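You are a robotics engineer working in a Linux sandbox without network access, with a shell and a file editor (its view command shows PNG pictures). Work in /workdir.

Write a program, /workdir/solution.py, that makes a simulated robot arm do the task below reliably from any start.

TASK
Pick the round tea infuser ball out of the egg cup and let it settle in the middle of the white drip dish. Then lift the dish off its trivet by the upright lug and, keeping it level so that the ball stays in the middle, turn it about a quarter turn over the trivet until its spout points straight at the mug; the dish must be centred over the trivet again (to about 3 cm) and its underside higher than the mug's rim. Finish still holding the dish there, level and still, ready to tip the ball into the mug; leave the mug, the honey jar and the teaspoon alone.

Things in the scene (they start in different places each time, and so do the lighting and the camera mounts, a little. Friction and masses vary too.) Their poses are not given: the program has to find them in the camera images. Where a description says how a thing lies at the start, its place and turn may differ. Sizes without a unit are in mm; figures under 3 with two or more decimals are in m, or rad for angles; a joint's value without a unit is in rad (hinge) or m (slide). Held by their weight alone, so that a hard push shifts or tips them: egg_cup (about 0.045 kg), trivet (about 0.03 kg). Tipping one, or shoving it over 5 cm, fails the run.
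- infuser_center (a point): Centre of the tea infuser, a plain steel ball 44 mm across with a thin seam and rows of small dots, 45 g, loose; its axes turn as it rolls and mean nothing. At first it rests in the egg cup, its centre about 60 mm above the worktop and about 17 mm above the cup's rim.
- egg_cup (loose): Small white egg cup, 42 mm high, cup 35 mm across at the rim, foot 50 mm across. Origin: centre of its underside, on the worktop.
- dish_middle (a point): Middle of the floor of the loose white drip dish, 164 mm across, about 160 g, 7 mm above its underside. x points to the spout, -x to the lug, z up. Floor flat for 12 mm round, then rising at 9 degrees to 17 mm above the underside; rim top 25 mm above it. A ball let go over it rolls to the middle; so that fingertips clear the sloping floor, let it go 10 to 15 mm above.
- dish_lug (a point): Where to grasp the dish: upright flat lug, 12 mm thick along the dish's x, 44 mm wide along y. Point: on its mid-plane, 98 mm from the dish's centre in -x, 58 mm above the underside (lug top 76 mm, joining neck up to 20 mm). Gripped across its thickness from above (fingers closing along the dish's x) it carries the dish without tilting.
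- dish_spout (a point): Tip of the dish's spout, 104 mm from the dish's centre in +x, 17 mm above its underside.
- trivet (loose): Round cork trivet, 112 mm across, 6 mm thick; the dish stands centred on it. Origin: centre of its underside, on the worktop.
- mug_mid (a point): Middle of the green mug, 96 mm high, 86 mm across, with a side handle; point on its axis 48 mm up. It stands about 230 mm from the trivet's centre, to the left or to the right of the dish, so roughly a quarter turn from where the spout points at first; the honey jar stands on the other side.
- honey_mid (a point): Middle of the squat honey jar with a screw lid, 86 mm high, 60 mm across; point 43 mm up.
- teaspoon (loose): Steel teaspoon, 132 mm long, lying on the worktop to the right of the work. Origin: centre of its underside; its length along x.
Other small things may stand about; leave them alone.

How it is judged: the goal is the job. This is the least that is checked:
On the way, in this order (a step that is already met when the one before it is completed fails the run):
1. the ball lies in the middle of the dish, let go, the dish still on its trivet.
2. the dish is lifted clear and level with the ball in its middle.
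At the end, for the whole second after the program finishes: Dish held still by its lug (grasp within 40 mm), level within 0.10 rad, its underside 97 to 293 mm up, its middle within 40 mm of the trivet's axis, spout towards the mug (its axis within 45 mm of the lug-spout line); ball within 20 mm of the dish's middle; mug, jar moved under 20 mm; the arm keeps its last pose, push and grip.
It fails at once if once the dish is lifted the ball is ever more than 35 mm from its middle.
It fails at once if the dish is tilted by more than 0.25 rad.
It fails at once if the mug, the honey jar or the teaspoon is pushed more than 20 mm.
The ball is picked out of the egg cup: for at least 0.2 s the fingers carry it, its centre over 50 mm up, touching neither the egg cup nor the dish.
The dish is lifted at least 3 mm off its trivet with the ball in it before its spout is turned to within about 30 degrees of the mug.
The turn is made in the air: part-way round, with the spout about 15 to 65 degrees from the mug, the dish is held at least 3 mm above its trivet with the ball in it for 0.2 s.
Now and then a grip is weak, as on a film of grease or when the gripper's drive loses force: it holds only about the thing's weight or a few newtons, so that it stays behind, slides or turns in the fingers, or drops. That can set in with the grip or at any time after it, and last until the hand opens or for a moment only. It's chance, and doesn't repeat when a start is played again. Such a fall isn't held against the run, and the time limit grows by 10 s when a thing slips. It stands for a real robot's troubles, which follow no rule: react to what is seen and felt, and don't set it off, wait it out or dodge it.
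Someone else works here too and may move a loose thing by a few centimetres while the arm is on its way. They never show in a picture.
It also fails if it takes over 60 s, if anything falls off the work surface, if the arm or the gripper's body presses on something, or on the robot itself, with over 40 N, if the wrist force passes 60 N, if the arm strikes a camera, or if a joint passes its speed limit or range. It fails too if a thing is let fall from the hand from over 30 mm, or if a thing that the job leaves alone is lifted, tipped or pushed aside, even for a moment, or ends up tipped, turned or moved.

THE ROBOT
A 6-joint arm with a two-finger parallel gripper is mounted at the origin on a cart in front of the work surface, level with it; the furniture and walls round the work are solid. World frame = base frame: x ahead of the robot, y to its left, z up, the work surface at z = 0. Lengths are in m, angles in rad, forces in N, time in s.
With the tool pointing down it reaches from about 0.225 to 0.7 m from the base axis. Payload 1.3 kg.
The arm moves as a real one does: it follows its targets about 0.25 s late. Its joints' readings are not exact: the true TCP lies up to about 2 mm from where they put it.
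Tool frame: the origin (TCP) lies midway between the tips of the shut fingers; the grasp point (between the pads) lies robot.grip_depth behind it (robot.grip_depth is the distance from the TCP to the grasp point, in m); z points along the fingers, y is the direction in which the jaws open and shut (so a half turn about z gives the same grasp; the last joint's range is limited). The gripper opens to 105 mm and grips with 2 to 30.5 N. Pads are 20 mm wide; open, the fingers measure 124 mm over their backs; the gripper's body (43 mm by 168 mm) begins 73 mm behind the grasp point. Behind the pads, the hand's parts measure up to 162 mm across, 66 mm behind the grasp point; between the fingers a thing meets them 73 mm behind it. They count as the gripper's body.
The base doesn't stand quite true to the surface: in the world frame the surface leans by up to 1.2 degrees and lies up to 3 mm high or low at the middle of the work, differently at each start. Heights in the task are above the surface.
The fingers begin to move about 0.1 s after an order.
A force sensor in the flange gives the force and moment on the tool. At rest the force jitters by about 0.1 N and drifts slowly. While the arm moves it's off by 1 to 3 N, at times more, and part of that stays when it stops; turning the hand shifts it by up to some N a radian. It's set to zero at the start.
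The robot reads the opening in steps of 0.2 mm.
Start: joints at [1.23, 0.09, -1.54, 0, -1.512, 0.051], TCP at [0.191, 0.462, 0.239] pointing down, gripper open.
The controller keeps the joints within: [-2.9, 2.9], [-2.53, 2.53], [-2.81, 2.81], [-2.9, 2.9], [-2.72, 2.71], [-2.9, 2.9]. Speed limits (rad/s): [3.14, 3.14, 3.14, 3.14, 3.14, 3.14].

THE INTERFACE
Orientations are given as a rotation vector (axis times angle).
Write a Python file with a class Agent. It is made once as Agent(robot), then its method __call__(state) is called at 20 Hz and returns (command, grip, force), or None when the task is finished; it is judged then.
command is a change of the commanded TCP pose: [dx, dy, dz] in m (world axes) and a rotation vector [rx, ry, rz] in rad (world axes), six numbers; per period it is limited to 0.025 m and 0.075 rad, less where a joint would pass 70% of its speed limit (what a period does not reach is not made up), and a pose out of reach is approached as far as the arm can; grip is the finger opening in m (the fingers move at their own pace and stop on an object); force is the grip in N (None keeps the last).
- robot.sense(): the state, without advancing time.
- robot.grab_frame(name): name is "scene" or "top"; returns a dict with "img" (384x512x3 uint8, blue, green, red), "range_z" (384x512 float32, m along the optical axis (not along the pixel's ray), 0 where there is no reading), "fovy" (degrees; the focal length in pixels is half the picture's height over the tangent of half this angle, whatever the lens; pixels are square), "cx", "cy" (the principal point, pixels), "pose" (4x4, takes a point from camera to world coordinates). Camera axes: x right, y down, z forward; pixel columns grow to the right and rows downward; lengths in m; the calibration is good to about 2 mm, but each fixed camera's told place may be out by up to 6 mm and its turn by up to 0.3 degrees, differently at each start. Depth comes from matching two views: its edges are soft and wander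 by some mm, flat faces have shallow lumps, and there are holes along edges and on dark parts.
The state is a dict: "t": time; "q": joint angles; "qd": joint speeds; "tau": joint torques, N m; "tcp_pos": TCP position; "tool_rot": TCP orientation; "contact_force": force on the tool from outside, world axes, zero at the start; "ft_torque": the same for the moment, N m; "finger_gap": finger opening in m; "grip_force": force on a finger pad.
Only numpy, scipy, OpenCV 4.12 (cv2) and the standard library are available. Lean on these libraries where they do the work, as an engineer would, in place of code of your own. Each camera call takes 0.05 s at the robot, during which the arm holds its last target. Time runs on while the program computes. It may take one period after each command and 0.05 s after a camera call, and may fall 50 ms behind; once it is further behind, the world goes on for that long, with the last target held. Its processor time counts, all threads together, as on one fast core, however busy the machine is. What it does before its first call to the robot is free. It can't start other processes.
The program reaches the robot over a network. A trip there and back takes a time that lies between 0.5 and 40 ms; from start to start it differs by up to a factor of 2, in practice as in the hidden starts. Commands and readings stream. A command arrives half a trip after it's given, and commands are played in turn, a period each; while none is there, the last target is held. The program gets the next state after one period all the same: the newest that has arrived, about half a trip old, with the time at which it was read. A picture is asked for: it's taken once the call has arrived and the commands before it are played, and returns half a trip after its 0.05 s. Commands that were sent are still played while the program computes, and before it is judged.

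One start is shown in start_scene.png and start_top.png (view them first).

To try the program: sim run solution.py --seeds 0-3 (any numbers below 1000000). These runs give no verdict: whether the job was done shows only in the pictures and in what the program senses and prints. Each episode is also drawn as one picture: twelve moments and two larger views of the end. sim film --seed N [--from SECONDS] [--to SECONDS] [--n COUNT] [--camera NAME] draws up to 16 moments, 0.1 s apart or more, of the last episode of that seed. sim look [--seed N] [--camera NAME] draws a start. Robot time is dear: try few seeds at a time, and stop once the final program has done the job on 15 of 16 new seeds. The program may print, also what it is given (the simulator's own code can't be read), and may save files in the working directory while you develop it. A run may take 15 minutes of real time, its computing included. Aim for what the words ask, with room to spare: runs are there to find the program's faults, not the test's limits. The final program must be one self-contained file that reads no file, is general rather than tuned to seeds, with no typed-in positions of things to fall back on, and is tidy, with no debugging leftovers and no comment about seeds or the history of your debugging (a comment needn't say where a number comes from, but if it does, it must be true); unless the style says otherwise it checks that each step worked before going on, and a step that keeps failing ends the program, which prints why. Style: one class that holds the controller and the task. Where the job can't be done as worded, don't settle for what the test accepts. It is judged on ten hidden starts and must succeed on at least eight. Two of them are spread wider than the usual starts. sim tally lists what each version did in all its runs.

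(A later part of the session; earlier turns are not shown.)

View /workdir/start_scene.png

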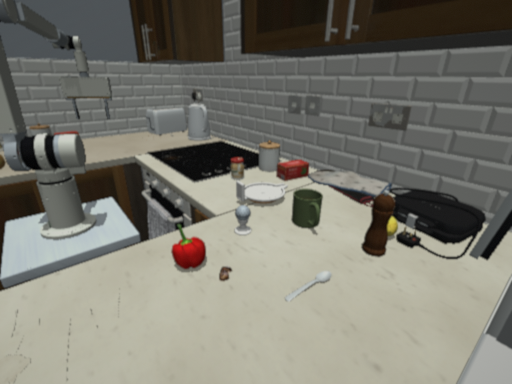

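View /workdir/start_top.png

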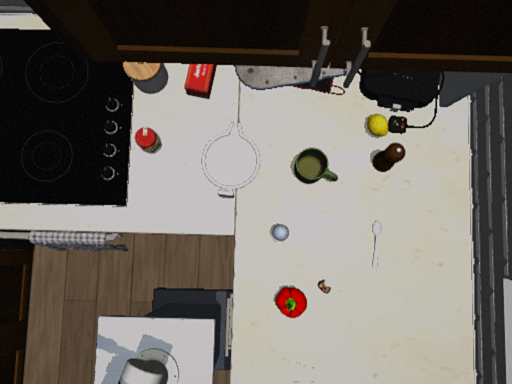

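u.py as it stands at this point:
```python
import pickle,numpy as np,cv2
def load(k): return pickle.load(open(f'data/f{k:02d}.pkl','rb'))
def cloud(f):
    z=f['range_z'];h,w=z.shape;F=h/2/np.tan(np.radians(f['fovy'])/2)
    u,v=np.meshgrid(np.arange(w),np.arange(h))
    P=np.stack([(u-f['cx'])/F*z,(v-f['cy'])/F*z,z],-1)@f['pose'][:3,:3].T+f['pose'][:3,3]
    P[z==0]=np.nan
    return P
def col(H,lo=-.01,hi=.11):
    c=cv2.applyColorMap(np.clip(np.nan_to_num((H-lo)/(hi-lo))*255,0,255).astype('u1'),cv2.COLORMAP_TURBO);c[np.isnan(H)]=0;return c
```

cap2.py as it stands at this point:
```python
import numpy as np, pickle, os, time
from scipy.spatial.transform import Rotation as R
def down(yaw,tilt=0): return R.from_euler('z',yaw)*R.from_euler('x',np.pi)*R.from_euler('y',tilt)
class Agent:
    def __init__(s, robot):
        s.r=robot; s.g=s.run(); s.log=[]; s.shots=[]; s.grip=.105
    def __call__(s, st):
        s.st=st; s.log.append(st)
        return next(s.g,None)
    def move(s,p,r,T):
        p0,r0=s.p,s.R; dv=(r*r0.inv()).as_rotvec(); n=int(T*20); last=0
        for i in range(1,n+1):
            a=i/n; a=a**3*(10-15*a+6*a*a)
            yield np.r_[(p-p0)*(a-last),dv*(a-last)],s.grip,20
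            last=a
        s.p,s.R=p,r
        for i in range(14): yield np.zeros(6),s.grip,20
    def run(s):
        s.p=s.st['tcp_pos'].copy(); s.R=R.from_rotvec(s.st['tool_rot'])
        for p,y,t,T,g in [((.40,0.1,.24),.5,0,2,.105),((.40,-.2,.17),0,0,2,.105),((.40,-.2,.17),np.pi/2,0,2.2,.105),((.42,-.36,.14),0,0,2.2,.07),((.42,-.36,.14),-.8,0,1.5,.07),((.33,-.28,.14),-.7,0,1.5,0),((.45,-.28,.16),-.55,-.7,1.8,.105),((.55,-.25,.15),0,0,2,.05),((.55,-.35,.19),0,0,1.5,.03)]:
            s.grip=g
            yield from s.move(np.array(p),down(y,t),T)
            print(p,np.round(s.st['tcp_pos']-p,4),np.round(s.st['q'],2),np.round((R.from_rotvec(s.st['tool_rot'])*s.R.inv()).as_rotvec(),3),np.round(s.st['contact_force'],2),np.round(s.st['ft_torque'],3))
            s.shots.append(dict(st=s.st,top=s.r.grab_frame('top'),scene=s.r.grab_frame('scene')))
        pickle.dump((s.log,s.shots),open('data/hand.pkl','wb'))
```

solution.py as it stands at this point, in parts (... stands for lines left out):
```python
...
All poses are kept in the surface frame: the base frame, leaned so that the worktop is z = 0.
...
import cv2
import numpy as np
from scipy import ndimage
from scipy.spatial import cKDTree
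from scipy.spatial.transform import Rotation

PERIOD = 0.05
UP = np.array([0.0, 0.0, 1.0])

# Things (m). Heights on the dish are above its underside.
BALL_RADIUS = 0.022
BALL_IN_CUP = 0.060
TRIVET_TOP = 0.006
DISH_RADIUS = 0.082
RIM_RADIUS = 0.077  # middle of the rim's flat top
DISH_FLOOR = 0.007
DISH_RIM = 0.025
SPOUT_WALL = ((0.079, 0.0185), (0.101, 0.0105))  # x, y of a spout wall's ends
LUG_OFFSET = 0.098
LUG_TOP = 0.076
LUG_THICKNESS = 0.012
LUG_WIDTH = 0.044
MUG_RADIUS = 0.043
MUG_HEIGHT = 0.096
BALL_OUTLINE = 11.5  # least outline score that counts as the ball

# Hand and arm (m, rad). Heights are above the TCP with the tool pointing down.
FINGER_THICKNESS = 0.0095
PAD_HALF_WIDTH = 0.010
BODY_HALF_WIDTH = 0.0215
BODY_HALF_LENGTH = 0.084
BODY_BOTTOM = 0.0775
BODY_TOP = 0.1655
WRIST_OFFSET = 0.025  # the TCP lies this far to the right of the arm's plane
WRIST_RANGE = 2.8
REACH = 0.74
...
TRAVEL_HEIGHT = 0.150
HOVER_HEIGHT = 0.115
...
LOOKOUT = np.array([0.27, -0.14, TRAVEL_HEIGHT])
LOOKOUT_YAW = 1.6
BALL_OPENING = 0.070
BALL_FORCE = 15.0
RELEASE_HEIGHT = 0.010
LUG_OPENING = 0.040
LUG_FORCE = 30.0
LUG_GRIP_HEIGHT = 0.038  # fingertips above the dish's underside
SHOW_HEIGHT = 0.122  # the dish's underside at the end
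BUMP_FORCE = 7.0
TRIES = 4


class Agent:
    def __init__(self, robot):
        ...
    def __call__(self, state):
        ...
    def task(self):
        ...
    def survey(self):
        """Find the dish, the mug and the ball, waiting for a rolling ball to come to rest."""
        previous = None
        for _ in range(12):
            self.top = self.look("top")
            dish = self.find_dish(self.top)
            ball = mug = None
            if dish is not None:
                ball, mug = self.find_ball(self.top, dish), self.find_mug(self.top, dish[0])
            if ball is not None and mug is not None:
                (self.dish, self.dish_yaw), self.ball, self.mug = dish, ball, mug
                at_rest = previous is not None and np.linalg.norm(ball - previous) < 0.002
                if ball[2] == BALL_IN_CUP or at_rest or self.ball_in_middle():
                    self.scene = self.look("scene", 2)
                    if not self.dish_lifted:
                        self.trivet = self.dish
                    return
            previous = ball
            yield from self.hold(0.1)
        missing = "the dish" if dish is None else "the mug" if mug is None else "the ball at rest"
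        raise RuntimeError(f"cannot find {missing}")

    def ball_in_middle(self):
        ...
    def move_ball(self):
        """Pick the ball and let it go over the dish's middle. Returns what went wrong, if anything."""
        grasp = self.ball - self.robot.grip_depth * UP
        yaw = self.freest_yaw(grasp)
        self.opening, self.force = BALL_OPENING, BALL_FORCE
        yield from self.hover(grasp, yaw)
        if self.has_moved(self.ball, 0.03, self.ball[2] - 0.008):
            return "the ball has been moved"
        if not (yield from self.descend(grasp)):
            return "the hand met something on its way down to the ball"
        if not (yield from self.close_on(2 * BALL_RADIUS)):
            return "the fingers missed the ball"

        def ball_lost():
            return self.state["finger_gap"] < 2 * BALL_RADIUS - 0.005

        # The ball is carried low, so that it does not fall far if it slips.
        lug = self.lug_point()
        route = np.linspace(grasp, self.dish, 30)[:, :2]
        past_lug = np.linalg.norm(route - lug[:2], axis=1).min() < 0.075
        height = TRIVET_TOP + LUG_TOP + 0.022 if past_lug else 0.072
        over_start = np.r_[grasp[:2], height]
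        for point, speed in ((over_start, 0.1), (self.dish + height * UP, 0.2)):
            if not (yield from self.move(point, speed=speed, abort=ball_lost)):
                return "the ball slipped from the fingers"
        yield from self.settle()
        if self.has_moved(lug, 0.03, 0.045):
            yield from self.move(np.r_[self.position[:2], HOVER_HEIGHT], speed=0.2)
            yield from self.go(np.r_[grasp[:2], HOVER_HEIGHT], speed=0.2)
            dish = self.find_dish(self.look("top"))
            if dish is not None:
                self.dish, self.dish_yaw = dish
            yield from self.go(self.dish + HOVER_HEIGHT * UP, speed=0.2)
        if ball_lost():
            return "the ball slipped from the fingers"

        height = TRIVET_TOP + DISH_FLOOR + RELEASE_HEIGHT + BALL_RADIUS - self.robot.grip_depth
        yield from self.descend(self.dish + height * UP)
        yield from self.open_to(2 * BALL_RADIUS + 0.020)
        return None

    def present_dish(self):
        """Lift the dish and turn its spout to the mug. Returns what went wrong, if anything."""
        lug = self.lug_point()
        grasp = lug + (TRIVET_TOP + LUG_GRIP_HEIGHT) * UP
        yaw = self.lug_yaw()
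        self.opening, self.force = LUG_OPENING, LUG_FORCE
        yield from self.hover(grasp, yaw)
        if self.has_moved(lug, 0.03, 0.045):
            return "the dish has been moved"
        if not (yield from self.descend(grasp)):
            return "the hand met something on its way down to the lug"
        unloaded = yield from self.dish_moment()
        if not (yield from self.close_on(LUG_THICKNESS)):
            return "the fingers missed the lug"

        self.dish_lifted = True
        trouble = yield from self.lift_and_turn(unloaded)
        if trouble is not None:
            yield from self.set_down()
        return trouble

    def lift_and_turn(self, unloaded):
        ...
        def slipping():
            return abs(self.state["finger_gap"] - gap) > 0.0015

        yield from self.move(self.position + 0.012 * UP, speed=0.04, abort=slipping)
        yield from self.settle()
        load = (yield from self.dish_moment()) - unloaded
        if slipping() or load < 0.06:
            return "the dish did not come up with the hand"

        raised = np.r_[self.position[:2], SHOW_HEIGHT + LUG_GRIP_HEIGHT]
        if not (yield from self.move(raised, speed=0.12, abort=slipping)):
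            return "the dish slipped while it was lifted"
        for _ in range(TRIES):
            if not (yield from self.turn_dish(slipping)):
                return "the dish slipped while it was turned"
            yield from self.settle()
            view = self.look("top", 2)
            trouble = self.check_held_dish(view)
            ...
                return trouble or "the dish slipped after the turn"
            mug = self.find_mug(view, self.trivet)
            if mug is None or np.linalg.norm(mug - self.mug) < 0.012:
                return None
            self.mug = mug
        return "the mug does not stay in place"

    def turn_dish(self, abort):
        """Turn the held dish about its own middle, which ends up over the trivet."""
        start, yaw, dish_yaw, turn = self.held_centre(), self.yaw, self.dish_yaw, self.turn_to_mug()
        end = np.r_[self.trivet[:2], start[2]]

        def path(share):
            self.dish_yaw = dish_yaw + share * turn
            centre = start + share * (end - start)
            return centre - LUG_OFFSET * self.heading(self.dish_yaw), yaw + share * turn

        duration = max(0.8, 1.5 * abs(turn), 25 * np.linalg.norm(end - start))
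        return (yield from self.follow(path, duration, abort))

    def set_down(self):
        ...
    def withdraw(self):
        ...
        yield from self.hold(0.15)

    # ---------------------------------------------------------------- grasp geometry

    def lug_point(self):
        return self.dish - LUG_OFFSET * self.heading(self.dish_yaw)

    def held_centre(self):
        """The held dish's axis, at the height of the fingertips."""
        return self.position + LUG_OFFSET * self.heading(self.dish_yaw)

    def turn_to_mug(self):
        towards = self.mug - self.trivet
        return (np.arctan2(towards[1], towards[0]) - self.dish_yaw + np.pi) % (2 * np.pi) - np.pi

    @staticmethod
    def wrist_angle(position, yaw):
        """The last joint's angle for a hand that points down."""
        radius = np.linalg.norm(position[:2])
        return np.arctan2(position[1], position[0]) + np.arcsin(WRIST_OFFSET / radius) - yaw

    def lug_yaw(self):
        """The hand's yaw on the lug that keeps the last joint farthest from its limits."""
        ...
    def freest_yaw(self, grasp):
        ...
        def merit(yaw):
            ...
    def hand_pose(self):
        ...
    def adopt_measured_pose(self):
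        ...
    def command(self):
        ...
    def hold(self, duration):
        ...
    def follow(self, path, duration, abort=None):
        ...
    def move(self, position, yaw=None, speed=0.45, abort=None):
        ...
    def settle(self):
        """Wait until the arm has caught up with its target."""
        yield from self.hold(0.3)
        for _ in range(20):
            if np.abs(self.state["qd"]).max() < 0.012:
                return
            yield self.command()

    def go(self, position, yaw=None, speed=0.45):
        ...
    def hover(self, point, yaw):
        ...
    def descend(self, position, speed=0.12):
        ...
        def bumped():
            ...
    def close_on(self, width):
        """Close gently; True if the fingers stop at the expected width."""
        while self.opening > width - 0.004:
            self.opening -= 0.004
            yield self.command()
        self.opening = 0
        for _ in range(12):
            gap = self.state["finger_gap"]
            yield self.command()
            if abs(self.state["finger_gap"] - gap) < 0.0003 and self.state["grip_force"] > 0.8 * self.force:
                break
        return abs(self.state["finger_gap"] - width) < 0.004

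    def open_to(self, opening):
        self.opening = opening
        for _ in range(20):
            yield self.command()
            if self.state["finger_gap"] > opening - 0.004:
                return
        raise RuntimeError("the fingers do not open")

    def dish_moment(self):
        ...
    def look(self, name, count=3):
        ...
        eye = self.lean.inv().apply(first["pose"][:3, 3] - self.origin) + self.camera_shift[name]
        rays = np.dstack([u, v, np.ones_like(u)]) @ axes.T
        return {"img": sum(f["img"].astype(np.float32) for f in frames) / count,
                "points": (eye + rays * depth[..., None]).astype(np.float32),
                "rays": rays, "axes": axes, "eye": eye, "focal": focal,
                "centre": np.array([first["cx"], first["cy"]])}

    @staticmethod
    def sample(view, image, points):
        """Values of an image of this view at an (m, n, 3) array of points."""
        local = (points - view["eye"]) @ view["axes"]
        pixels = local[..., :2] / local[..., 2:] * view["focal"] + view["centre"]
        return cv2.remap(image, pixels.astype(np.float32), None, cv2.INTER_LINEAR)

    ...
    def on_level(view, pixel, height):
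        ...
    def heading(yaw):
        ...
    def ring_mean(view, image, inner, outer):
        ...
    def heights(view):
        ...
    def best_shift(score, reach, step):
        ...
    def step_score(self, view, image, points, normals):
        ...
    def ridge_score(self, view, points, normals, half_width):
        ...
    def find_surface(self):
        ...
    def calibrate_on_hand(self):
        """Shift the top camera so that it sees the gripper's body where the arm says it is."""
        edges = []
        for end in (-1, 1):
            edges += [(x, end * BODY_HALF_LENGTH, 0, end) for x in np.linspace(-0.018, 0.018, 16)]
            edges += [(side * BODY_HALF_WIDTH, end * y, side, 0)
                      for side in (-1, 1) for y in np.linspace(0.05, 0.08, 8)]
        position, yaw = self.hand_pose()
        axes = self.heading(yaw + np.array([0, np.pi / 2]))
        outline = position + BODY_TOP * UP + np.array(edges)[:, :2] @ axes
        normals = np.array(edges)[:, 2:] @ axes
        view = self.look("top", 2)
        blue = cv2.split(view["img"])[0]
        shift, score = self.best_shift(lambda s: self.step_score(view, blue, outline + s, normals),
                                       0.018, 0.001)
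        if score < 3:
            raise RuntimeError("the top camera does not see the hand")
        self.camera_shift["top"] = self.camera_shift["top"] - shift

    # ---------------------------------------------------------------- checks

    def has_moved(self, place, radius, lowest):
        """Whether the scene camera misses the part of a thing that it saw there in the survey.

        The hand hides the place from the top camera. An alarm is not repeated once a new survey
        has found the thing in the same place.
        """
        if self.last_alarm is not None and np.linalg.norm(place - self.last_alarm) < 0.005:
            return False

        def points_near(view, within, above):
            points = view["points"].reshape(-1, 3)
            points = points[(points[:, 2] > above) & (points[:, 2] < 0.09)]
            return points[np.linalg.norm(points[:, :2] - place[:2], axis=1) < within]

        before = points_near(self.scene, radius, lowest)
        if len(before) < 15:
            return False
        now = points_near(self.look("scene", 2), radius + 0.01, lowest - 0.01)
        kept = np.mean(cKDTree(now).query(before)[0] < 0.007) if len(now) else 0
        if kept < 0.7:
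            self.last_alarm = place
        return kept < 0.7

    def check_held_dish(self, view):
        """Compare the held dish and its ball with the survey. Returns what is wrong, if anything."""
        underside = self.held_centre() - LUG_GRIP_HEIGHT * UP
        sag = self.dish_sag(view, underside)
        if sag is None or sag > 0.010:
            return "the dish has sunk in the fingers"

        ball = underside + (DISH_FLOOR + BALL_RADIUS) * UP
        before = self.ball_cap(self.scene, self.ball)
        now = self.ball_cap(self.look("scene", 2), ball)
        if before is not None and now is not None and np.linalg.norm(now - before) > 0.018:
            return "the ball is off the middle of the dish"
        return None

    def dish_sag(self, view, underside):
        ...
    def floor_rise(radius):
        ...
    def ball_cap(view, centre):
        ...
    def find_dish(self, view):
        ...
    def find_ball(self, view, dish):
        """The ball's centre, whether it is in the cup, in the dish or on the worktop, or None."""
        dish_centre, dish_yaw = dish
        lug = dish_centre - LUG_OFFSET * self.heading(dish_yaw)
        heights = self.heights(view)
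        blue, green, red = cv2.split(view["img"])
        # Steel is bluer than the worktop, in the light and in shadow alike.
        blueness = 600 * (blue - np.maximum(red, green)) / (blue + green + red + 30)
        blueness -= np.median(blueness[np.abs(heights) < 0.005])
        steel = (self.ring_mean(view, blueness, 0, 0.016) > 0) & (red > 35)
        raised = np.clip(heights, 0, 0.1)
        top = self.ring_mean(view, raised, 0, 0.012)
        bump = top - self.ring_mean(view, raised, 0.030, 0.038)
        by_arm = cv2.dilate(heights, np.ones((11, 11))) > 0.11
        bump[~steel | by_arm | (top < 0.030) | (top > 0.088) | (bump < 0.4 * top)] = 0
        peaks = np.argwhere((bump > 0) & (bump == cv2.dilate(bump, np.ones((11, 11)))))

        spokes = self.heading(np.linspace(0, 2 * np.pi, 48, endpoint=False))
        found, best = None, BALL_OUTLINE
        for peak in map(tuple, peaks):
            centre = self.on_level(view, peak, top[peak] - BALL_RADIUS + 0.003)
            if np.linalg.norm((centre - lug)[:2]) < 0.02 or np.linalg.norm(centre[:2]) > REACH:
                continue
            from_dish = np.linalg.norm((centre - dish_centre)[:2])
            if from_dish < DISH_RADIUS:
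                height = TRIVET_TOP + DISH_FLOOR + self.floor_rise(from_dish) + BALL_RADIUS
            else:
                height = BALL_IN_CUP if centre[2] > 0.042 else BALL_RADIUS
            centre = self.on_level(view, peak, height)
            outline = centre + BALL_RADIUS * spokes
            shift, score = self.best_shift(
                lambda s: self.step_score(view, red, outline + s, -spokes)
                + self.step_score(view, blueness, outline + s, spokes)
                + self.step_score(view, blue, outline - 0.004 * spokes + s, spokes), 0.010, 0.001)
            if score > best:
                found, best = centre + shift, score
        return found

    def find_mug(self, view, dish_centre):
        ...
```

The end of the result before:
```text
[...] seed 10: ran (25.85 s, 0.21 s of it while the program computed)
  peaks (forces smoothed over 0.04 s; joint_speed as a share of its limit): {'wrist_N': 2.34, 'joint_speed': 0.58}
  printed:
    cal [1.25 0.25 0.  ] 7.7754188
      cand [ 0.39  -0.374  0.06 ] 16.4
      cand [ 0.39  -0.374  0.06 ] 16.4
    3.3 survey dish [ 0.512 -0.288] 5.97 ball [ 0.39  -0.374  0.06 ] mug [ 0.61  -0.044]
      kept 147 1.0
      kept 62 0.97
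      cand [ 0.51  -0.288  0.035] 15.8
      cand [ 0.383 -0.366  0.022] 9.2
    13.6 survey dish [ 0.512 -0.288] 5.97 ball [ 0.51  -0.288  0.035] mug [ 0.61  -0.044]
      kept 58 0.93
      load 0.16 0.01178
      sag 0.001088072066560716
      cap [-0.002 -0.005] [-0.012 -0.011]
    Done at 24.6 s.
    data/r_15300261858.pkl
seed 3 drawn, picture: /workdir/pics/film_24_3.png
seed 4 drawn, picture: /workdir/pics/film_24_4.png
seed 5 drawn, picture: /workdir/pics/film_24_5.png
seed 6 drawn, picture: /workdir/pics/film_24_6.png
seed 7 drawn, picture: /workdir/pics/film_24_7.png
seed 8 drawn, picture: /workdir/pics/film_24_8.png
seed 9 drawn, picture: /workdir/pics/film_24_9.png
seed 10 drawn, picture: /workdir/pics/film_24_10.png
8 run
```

```bash
cd /workdir; cat > t3.py <<'E'
from u import *
import solution,glob
from solution import *
from scipy.optimize import least_squares
np.set_printoptions(precision=1,suppress=True,linewidth=160)
class Rb:
    grip_depth=.0115
    def grab_frame(s,n): return s.q.pop(0)
def view(a,fr,n):
    a.robot.q=[f[2] for f in fr];return a.look(n,len(fr))
def sph(v,c):
    P=v['points'].reshape(-1,3)-c;P=P[(P[:,2]>.002)&(P[:,2]<.03)&(np.hypot(P[:,0],P[:,1])<.05)]
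    r=least_squares(lambda x:np.linalg.norm(P-np.r_[x,0],axis=1)-.022,[0,0],loss='cauchy',f_scale=.003);return r.x*1e3,len(P)
out=[]
for nm in sorted(glob.glob('data/r_*'))[3:]:
    d=pickle.load(open(nm,'rb'));a=Agent(Rb());a.lean=Rotation.from_rotvec(d['lean']);a.origin=d['origin'];a.camera_shift=d['shift']
    N=d['notes'][-1];n=N['n'];F=d['frames']
    v=view(a,F[n-2:n],'top');s1=view(a,F[n:n+2],'scene');s0=view(a,F[n-6:n-4],'scene');t0=view(a,F[n-9:n-6],'top')
    b0=a.find_ball(t0,a.find_dish(t0))
    c=N['position']+LUG_OFFSET*a.heading(N['dish_yaw'])-LUG_GRIP_HEIGHT*UP
    sp=a.heading(np.linspace(0,2*np.pi,90));rim=c+DISH_RIM*UP+RIM_RADIUS*sp
    sh,_=a.best_shift(lambda s:a.ridge_score(v,rim+s,sp,.004),.01,.001)
    red=cv2.split(v['img'])[2];o=c+.029*UP+.022*sp
    sb,sc=a.best_shift(lambda s:a.step_score(v,red,o+s,-sp),.018,.001)
    print(round(N['dish_yaw'],1),'rim',sh*1e3,'ball',sb*1e3,round(float(sc),1),sph(s0,b0),sph(s1,c+.029*UP))
    X,Y=np.meshgrid(np.arange(-110,110),np.arange(-80,80))
    row=[]
    for s,cc in((s0,b0),(s1,c+.029*UP)):
        G=cc+(X[...,None]*s['axes'][:,0]+Y[...,None]*s['axes'][:,1])*.001
        I=a.sample(s,s['img'],G).astype('u1');cv2.circle(I,(110,80),22,(0,0,255));row+=[I,col(a.sample(s,np.ascontiguousarray(s['points'][...,2]),G)-cc[2],-.04,.04)]
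    out.append(np.hstack(row))
cv2.imwrite('pics/a.png',np.hstack([np.vstack(out[:4]),np.vstack(out[4:8])]))
E
python3 t3.py
```

View /workdir/pics/a.png

```text
-1.4 rim [-1.8 -0.   0. ] ball [-9.  -6.5  0. ] 9.4 (array([2.7, 3.6]), 66) (array([-8. , -1.2]), 67)
4.7 rim [-4.8  0.7  0. ] ball [-13.7  -2.5   0. ] 10.0 (array([1.9, 3.5]), 65) (array([-5. , -4.2]), 48)
7.6 rim [-4.   0.2  0. ] ball [-8.7 -6.2  0. ] 5.2 (array([-2.4,  4.8]), 60) (array([-12. ,  -1.1]), 52)
4.6 rim [-2.8  2.   0. ] ball [-10.5  -2.    0. ] 7.3 (array([0.2, 4.6]), 69) (array([-6.6, -1.6]), 58)
4.8 rim [0.2 1.2 0. ] ball [-4.7 -6.7  0. ] 9.0 (array([ 0.6, -2.1]), 63) (array([-6., -9.]), 53)
4.5 rim [-2.8  0.5  0. ] ball [-8.  -7.7  0. ] 9.4 (array([9.5, 4.2]), 64) (array([ 2.8, -5.7]), 71)
7.5 rim [-1.3  1.2  0. ] ball [-8.5 -3.5  0. ] 5.7 (array([8.7, 1.8]), 80) (array([-1.9, -2.8]), 74)
-1.5 rim [-4.5  1.2  0. ] ball [-8. -8.  0.] 9.0 (array([-0.8,  0.2]), 88) (array([-9.6, -6.9]), 67)
```

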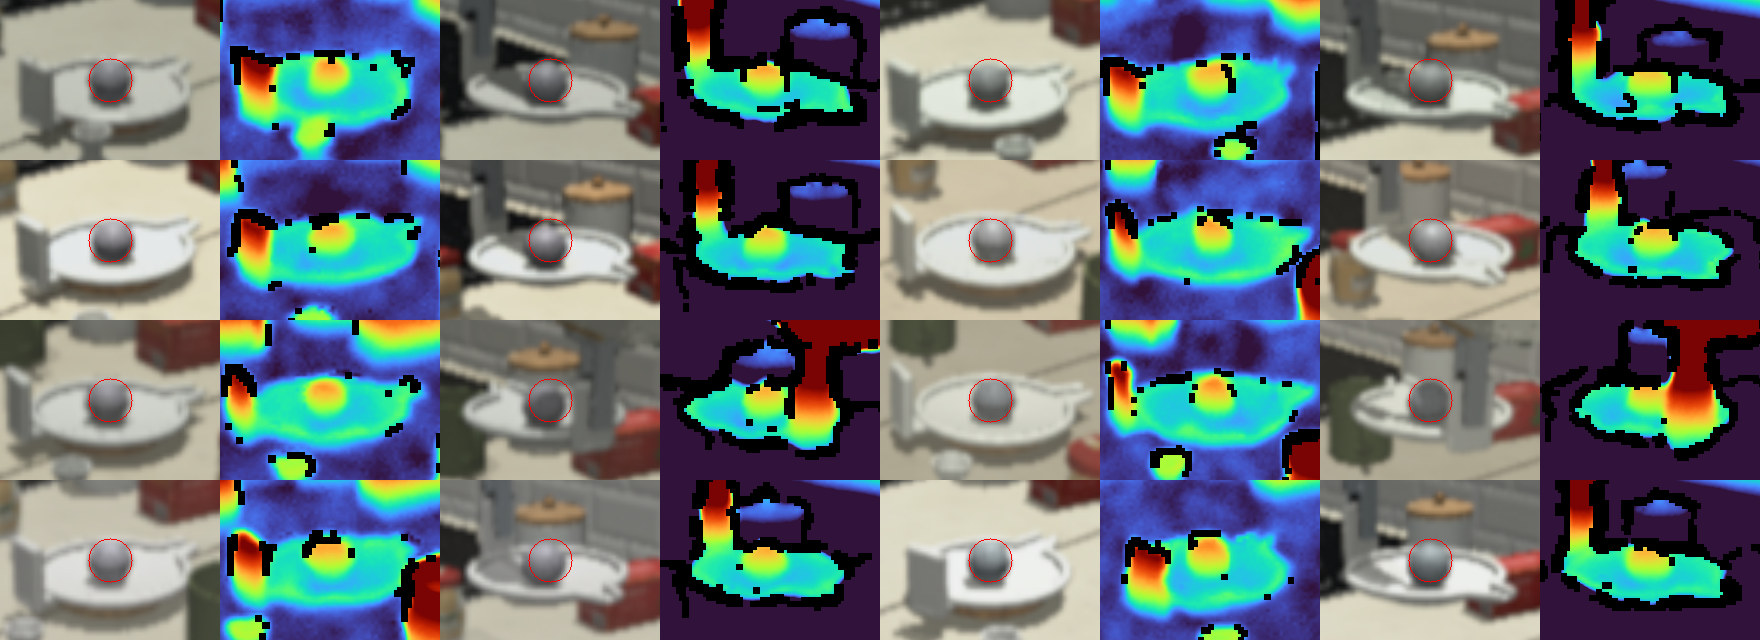

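```bash
cd /workdir; python3 - <<'E'
s=open('solution.py').read()
def rep(a,b):
    global s
    assert s.count(a)==1,a
    s=s.replace(a,b)
rep("LUG_GRIP_HEIGHT = 0.038","LUG_GRIP_HEIGHT = 0.041")
rep("SHOW_HEIGHT = 0.122","SHOW_HEIGHT = 0.120")
rep("TRIVET_TOP = 0.006\n","TRIVET_RADIUS = 0.056\nTRIVET_TOP = 0.006\n")
rep('''                at_rest = previous is not None and np.linalg.norm(ball - previous) < 0.002
                if ball[2] == BALL_IN_CUP or at_rest or self.ball_in_middle():
''','''                rolled = np.inf if previous is None else np.linalg.norm(ball - previous)
                in_cup = np.isclose(ball[2], BALL_IN_CUP)
                if in_cup or rolled < (0.008 if self.ball_in_middle() else 0.002):
''')
rep("for _ in range(12):\n            self.top","for _ in range(20):\n            self.top")
rep("< 2 * BALL_RADIUS - 0.005","< 1.4 * BALL_RADIUS")
rep('''        # The ball is carried low, so that it does not fall far if it slips.
        lug = self.lug_point()
        route = np.linspace(grasp, self.dish, 30)[:, :2]
        past_lug = np.linalg.norm(route - lug[:2], axis=1).min() < 0.075
        height = TRIVET_TOP + LUG_TOP + 0.022 if past_lug else 0.072
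''','''        height = self.carry_height()
''')
rep('''        if self.has_moved(lug, 0.03, 0.045):
            yield''','''        if self.has_moved(self.lug_point(), 0.045):
            yield''')
rep("self.has_moved(lug, 0.03, 0.045)","self.has_moved(lug, 0.045)")
rep("self.has_moved(self.ball, 0.03, ","self.has_moved(self.ball, ")
rep("def has_moved(self, place, radius, lowest)","def has_moved(self, place, lowest)")
rep("points_near(self.scene, radius, lowest)","points_near(self.scene, 0.03, lowest)")
rep("radius + 0.01, lowest","0.04, lowest")
rep('''    def held_centre(self):''','''    def carry_height(self):
        """A low TCP height at which the held ball clears everything on its way to the dish."""
        route = cKDTree(np.linspace(self.ball[:2], self.dish[:2], 30))
        points = self.top["points"].reshape(-1, 3)
        points = points[(points[:, 2] > 0.05) & (points[:, 2] < TRAVEL_HEIGHT)]
        points = points[np.linalg.norm(points[:, :2] - self.ball[:2], axis=1) > 0.04]
        tallest = points[route.query(points[:, :2])[0] < 0.045, 2].max(initial=0.05)
        if route.query(self.lug_point()[:2])[0] < 0.07:
            tallest = max(tallest, TRIVET_TOP + LUG_TOP)
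        return min(tallest + 0.022, TRAVEL_HEIGHT)

    def held_centre(self):''')
rep('''            return abs(self.state["finger_gap"] - gap) > 0.0015
''','''            return (abs(self.state["finger_gap"] - gap) > 0.0015
                    or self.state["grip_force"] < 0.4 * LUG_FORCE)
''')
a=s.index('            view = self.look("top", 2)\n            trouble');b=s.index('    def turn_dish')
s=s[:a]+'''            top, scene = self.look("top", 2), self.look("scene", 2)
            if not self.dish_is_level(top):
                return "the dish has sunk in the fingers"
            on_target = self.update_targets(top, scene) and self.ball_is_centred(scene)
            yield from self.hold(0.1)
            if slipping():
                return "the dish slipped after the turn"
            if on_target:
                return None
        return "the dish, the ball and the mug do not line up"

'''+s[b:]
a=s.index('    def check_held_dish');b=s.index('    @staticmethod\n    def floor_rise')
s=s[:a]+'''    def dish_is_level(self, view):
        """Whether the spout half of the held dish is as high as it is when gripped level."""
        points = view["points"].reshape(-1, 3) - (self.held_centre() - LUG_GRIP_HEIGHT * UP)
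        points = points[np.abs(points[:, 2]) < 0.05]
        radius = np.hypot(points[:, 0], points[:, 1])
        floor = (radius > 0.038) & (radius < 0.068) & (points @ self.heading(self.dish_yaw) > 0)
        if floor.sum() < 40:
            return False
        sag = np.median(DISH_FLOOR + self.floor_rise(radius[floor]) - points[floor, 2])
        return sag < 0.010

    def ball_is_centred(self, view):
        """False if the scene camera shows the ball away from the held dish's middle."""
        middle = self.held_centre() + (DISH_FLOOR + BALL_RADIUS - LUG_GRIP_HEIGHT) * UP
        before, now = self.ball_cap(self.scene, self.ball), self.ball_cap(view, middle)
        return before is None or now is None or np.linalg.norm(now - before) < 0.019

    def update_targets(self, top, scene):
        """Look for the trivet and the mug again; True if both are where they were."""
        unchanged = True
        trivet, mug = self.find_trivet(scene), self.find_mug(top, self.trivet)
        if trivet is not None and np.linalg.norm(trivet - self.trivet) > 0.018:
            self.trivet, unchanged = trivet, False
        if mug is not None and np.linalg.norm(mug - self.mug) > 0.012:
            self.mug, unchanged = mug, False
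        return unchanged

'''+s[b:]
s+='''
    def find_trivet(self, view):
        """The trivet's centre under the raised dish, from the scene camera, or None."""
        pitch = 0.002
        ticks = np.arange(-65, 66) * pitch
        grid = self.trivet + np.stack(np.meshgrid(ticks, ticks, [TRIVET_TOP]), axis=-1)[:, :, 0]
        blue, green, red = cv2.split(self.sample(view, view["img"], grid))
        flat = np.abs(self.sample(view, self.heights(view), grid)) < 0.02
        cork = (red > 1.15 * green) & (red > 1.45 * blue) & flat
        n = round(TRIVET_RADIUS / pitch)
        disc = (np.hypot(*np.mgrid[-n:n + 1, -n:n + 1]) <= n).astype(np.float32)
        match = cv2.filter2D(cork.astype(np.float32), -1, disc / disc.sum())
        if match.max() < 0.7:
            return None
        return grid[match > match.max() - 0.02].mean(axis=0) * [1, 1, 0]
'''
open('solution.py','w').write(s)
E
cat > t4.py <<'E'
from u import *
import solution,glob
from solution import *
np.set_printoptions(precision=1,suppress=True,linewidth=160)
class Rb:
    grip_depth=.0115
    def grab_frame(s,n): return s.q.pop(0)
def view(a,fr,n):
    a.robot.q=[f[2] for f in fr];return a.look(n,len(fr))
out=[]
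for nm in sorted(glob.glob('data/r_*'))[3:11]:
    d=pickle.load(open(nm,'rb'));a=Agent(Rb());a.lean=Rotation.from_rotvec(d['lean']);a.origin=d['origin'];a.camera_shift=d['shift']
    N=d['notes'][-1];n=N['n'];F=d['frames'];a.trivet=N['trivet']
    s1=view(a,F[n:n+2],'scene');s0=view(a,F[n-6:n-4],'scene');t0=view(a,F[n-9:n-6],'top')
    dish=a.find_dish(t0);b0=a.find_ball(t0,dish)
    t=a.find_trivet(s1);print(None if t is None else (t-a.trivet)*1e3,a.ball_cap(s0,b0)*1e3,end=' ')
    ticks=np.arange(-130,131)*.001;grid=a.trivet+np.stack(np.meshgrid(ticks,ticks,[.006]),-1)[:,:,0]
    I=a.sample(s1,s1['img'],grid);b,g,r=cv2.split(I);print(I[130,130],I[20,130]);m=((r>1.15*g)&(r>1.45*b))*255
    I=I.astype('u1');cv2.circle(I,(130,130),56,(0,0,255));out.append(np.vstack([I,np.dstack([m]*3).astype('u1')]))
    # sensitivity of has_moved to a shift of the thing
    a.dish,a.dish_yaw=dish;res=[]
    for ang in np.arange(0,6.2,.785):
        sh=.02*a.heading(ang);a.scene=dict(points=s0['points']+sh);a.last_alarm=None;a.robot.q=[f[2] for f in F[n-4:n-2]]
        res.append(int(a.has_moved(a.lug_point()+sh,.045)))
    print(res)
cv2.imwrite('pics/a.png',np.hstack(out))
# ball in the arm's shadow
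log,sh=pickle.load(open('data/hand.pkl','rb'))
src=open('solution.py').read().replace("            if score > best:\n","            print('   ',(centre+shift)*1e3,score)\n            if score > best:\n");ns={};exec(src,ns)
a=ns['Agent'](Rb());a.robot.q=[sh[0]['top'],sh[0]['scene']];a.find_surface();a.robot.q=[sh[0]['top']];dish=a.find_dish(a.look('top',1))
for s in sh: a.robot.q=[s['top']];print(a.find_ball(a.look('top',1),dish) is not None)
E
python3 t4.py
```

View /workdir/pics/a.png

```text
[-2.4 -4.7  0. ] [-5.2 -5.9] [35.1 49.9 63.5] [112.2 125.8 126.8]
[1, 1, 1, 1, 1, 1, 1, 1]
[-4.2 -6.7  0. ] [-6.3 -7.7] [49.7 73.4 94.6] [174.6 199.9 207.7]
[1, 1, 1, 1, 1, 1, 1, 1]
[-12.1  -7.9   0. ] [-10.7  -3.1] [52.1 68.4 81.7] [148.1 167.2 172.6]
[1, 1, 1, 1, 1, 1, 1, 1]
[-11.  -8.   0.] [-6.5 -4.1] [60.8 80.9 96. ] [57.5 70.4 67.7]
[1, 1, 1, 1, 1, 1, 1, 1]
None [-7.4 -9.7] [48.6 62.6 72.2] [125.8 142.5 145.1]
[1, 1, 1, 1, 1, 1, 1, 1]
[-0.3 -7.8  0. ] [-1.1 -3.4] [53.3 70.3 83.9] [ 99.9 116.6 123. ]
[1, 0, 1, 1, 1, 1, 1, 1]
[ 0. -4.  0.] [-1.7 -5.3] [ 63.4  85.  100.4] [ 82.3  95.  120.2]
[1, 0, 1, 1, 1, 1, 1, 1]
[-10.7 -11.1   0. ] [-8.2 -5.9] [ 56.4  81.  102.4] [189.6 211.3 215.7]
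[1, 1, 1, 1, 1, 1, 1, 1]
    [ 413.3 -303.3   60. ] 15.857498
True
    [ 414.1 -303.3   60. ] 11.857518
    [40.1 -7.6 60. ] 2.8433757
True
    [ 413.3 -303.3   60. ] 15.212364
    [40.1 -9.4 60. ] 2.8111615
True
False
False
    [ 413.3 -303.3   60. ] 14.914828
True
    [ 413.3 -303.6   60. ] 13.203814
    [ 40.1 -14.5  60. ] 2.8304834
True
    [ 413.4 -303.1   60. ] 16.015656
    [38.6 -8.2 60. ] 2.8467195
True
    [ 413.9 -302.1   60. ] 12.487449
    [40.1 -7.  60. ] 2.971767
True
```

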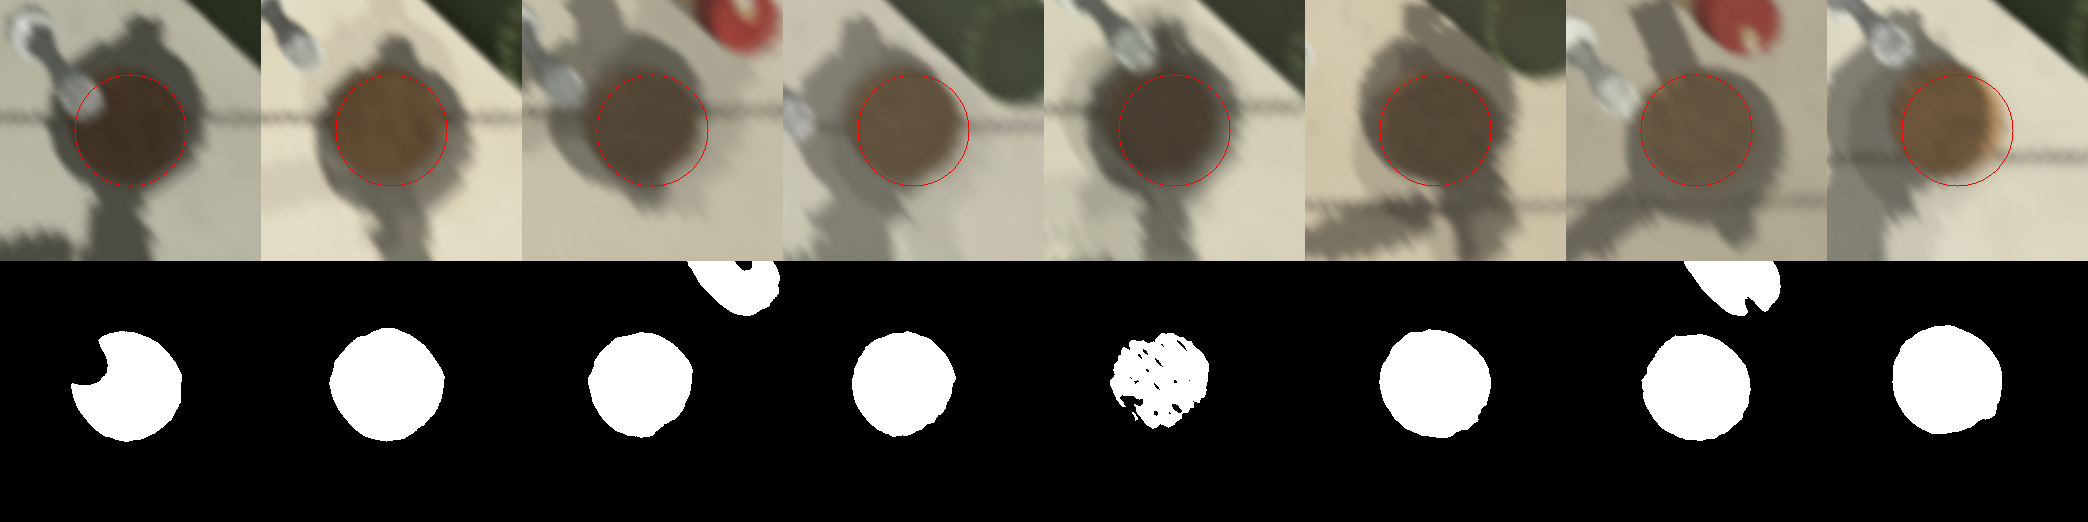

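```bash
cd /workdir; python3 - <<'E'
s=open('solution.py').read()
def rep(a,b):
    global s
    assert s.count(a)==1,a
    s=s.replace(a,b)
rep("(red > 1.15 * green) & (red > 1.45 * blue)","(red > 1.1 * green) & (red > 1.38 * blue)")
rep('''        if match.max() < 0.7:
            return None
        return grid[match > match.max() - 0.02].mean(axis=0) * [1, 1, 0]
''','''        # The ball's place is known from the top camera, so it gives this camera's error.
        error = self.ball_cap(self.scene, self.ball)
        if match.max() < 0.7 or error is None:
            return None
        return np.r_[grid[match > match.max() - 0.02].mean(axis=0)[:2] - error, 0]
''')
rep("self.trivet) > 0.018","self.trivet) > 0.016")
rep('''        if kept < 0.7:
            self.last_alarm = place
        return kept < 0.7
''','''        if kept > 0.77:
            return False
        self.last_alarm = place
        return True
''')
rep("BALL_OUTLINE = 11.5  # least outline score that counts as the ball\n","")
rep("found, best = None, BALL_OUTLINE","found, best = None, 8.5")
rep('''            if score > best:
''','''            # The empty egg cup looks a little like a ball on the worktop.
            if score > best and (height > BALL_RADIUS or score > 11.5):
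''')
open('solution.py','w').write(s)
m=open('mk.py').read()
m=m.replace('if kept < 0.7:','if kept > 0.77:').replace('"            if score > best:\\n"','"            # The empty egg"').replace('            if score > best:\\n")','            # The empty egg")')
m=m.replace('        if sag is None or','        return sag <').replace('        if before is not None and now','        return before is None or')
m=m.replace("s+='''","""s=s.replace("        if trivet is not None and","        print('  trivet',None if trivet is None else trivet-self.trivet,'mug',None if mug is None else mug-self.mug)\\n        if trivet is not None and")
s+='''""",1).replace('check_held_dish','dish_is_level')
open('mk.py','w').write(m)
E
cat > inj.py <<'E'

_A=Agent
class Agent(_A):
    t0=None
    def __call__(s,st):
        o=super().__call__(st)
        if o is None: return o
        c,g,f=o;z=s.position[2] if s.position is not None else 0;gap=st['finger_gap']
        ball=s.opening==0 and .04<gap<.046;dish=s.opening==0 and .01<gap<.014
        if s.t0 is None:
            if MODE=='stay' and ball and z>.052: s.t0=st['t']
            if MODE=='drop' and ball and np.linalg.norm((s.position-s.ball)[:2])>.03: s.t0=st['t']
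            if MODE=='weak0' and s.force==LUG_FORCE and s.opening<.02: s.t0=st['t']
            if MODE=='weak1' and dish and z>.155 and abs(s.turn_to_mug())<.8: s.t0=st['t']
            if s.t0: print('INJECT',MODE,s.t0)
        if s.t0 and not getattr(s,'over',0):
            if MODE in('stay','drop'):
                if st['t']<s.t0+(.8 if MODE=='stay' else .3): g=.05
                else: s.over=1
            else:
                f=3.0
                if s.opening>.025: s.over=1
        return c,g,f
E
i=11; for m in stay drop weak0 weak1; do (cat inj.py; echo "MODE='$m'") > p.py; python3 mk.py p.py; sim run dev.py --seeds $i; i=$((i+1)); done
```

```text
seed 11: ran (32.17 s, 0.12 s of it while the program computed)
  peaks (forces smoothed over 0.04 s; joint_speed as a share of its limit): {'wrist_N': 17.2, 'joint_speed': 0.58}
  printed:
    cal [-6. -1.  0.] 7.727639
      cand [ 0.451 -0.34   0.06 ] 17.6
    2.9 survey dish [ 0.564 -0.196] 6.02 ball [ 0.451 -0.34   0.06 ] mug [0.639 0.048]
      kept 109 0.95
    INJECT stay 7.0667
    8.1 s: the ball slipped from the fingers
      cand [ 0.455 -0.338  0.06 ] 17.9
    11.2 survey dish [ 0.564 -0.196] 6.02 ball [ 0.455 -0.338  0.06 ] mug [0.639 0.048]
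      kept 111 0.99
      kept 62 0.89
      cand [ 0.558 -0.201  0.035] 15.9
      cand [ 0.558 -0.201  0.035] 15.9
    21.1 survey dish [ 0.564 -0.196] 6.02 ball [ 0.558 -0.201  0.035] mug [0.639 0.048]
      kept 67 0.96
      load 0.142 0.01178
      sag 0.00010159874429560914
      trivet [ 0.001 -0.005  0.   ] mug [0. 0. 0.]
      cap [-0.01  -0.007] [-0.021 -0.007]
    Done at 30.9 s.
    data/r_15571118943.pkl
seed 11 drawn, picture: /workdir/pics/film_25_11.png
1 run
seed 12: ran (26.67 s, 0.17 s of it while the program computed)
  peaks (forces smoothed over 0.04 s; joint_speed as a share of its limit): {'wrist_N': 2.64, 'joint_speed': 0.59}
  printed:
    cal [2. 3. 0.] 9.026354
      cand [ 0.383 -0.304  0.06 ] 17.7
    2.9 survey dish [ 0.505 -0.247] 6.13 ball [ 0.383 -0.304  0.06 ] mug [ 0.547 -0.006]
      kept 131 1.0
    INJECT drop 7.9083
    8.5 s: the ball slipped from the fingers
      cand [ 0.518 -0.268  0.036] 9.6
      cand [ 0.501 -0.227  0.037] 12.6
      cand [ 0.511 -0.264  0.035] 10.0
      cand [ 0.507 -0.232  0.036] 13.0
      cand [ 0.499 -0.257  0.035] 10.4
      cand [ 0.505 -0.256  0.035] 10.0
    13.1 survey dish [ 0.506 -0.248] 6.13 ball [ 0.505 -0.256  0.035] mug [ 0.547 -0.006]
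      kept 81 0.99
      load 0.226 0.01178
      sag 0.0034606195044890667
      trivet [-0.009 -0.015  0.   ] mug [0. 0. 0.]
      sag 0.004686409382900249
      trivet [-0.    -0.001  0.   ] mug [0. 0. 0.]
      cap [0.008 0.005] [ 0.    -0.011]
    Done at 25.4 s.
    data/r_15654126175.pkl
seed 12 drawn, picture: /workdir/pics/film_26_12.png
1 run
seed 13: ran (34.83 s, 0.07 s of it while the program computed)
  peaks (forces smoothed over 0.04 s; joint_speed as a share of its limit): {'wrist_N': 2.16, 'joint_speed': 0.58}
  printed:
    cal [4.  1.5 0. ] 7.9896154
      cand [ 0.349 -0.311  0.06 ] 14.5
    2.9 survey dish [ 0.596 -0.196] 6.2 ball [ 0.349 -0.311  0.06 ] mug [0.653 0.053]
      kept 145 0.97
      kept 66 0.89
      cand [ 0.595 -0.197  0.035] 14.4
      cand [ 0.595 -0.197  0.035] 14.3
    15.0 survey dish [ 0.596 -0.196] 6.2 ball [ 0.595 -0.197  0.035] mug [0.653 0.053]
      kept 62 0.9
    INJECT weak0 19.9417
      load 0.103 0.011970000000000001
    21.9 s: the dish did not come up with the hand
      cand [ 0.594 -0.197  0.035] 14.2
      cand [ 0.594 -0.197  0.035] 14.1
    24.1 survey dish [ 0.595 -0.196] 6.2 ball [ 0.594 -0.197  0.035] mug [0.653 0.053]
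      kept 68 0.97
      load 0.167 0.01178
      sag -0.0012250529043338933
      trivet [-0.007  0.     0.   ] mug [0. 0. 0.]
      cap [-0.003 -0.008] [-0.018 -0.009]
    Done at 33.5 s.
    data/r_15744052341.pkl
seed 13 drawn, picture: /workdir/pics/film_27_13.png
1 run
seed 14: stopped at 47.25 s: the program stopped with an error, or used up its computing time (47.25 s, 0.3 s of it while the program computed)
  peaks (forces smoothed over 0.04 s; joint_speed as a share of its limit): {'wrist_N': 7.92, 'joint_speed': 0.59}
  printed:
    Traceback (most recent call last):
      File "/workdir/dev.py", line 761, in __call__
        o=super().__call__(st)
      File "/workdir/dev.py", line 754, in __call__
        pickle.dump(dict(log=s.log,frames=s.frames,notes=s.notes,lean=s.lean.as_rotvec(),origin=s.origin,shift=s.camera_shift),open(nm,'wb'))
        ~~~~~~~~~~~^^^^^^^^^^^^^^^^^^^^^^^^^^^^^^^^^^^^^^^^^^^^^^^^^^^^^^^^^^^^^^^^^^^^^^^^^^^^^^^^^^^^^^^^^^^^^^^^^^^^^^^^^^^^^^^^^^^^^^^^^^
    OSError: [Errno 27] File too large
    cal [-1.   5.5  0. ] 8.511637
      cand [ 0.424 -0.341  0.06 ] 17.9
    2.9 survey dish [ 0.534 -0.256] 0.09 ball [ 0.424 -0.341  0.06 ] mug [ 0.533 -0.004]
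      kept 142 0.96
      kept 99 0.91
      cand [ 0.533 -0.255  0.035] 18.2
      cand [ 0.533 -0.255  0.035] 18.2
      cand [ 0.423 -0.332  0.022] 9.7
    14.1 survey dish [ 0.534 -0.257] 0.09 ball [ 0.533 -0.255  0.035] mug [ 0.533 -0.004]
      kept 97 0.97
      load 0.165 0.01178
    INJECT weak1 22.625
    23.9 s: the dish slipped while it was turned
      cand [ 0.718 -0.028  0.022] 18.8
      cand [ 0.423 -0.332  0.022] 9.7
      cand [ 0.718 -0.028  0.022] 18.7
    26.3 survey dish [ 0.541 -0.249] 0.8 ball [ 0.718 -0.028  0.022] mug [ 0.533 -0.004]
      kept 57 0.98
      kept 155 0.99
      cand [ 0.543 -0.247  0.035] 16.3
      cand [ 0.543 -0.247  0.035] 16.4
    38.7 survey dish [ 0.541 -0.249] 0.8 ball [ 0.543 -0.247  0.035] mug [ 0.533 -0.004]
      kept 152 0.95
      load 0.178 0.01178
      sag 0.0012087330769120427
      trivet [0.001 0.    0.   ] mug [0. 0. 0.]
      cap [-0.012 -0.008] [-0.018 -0.011]
    Done at 47.2 s.
    data/r_15860802212.pkl
seed 14 drawn, picture: /workdir/pics/film_28_14.png
1 run
```

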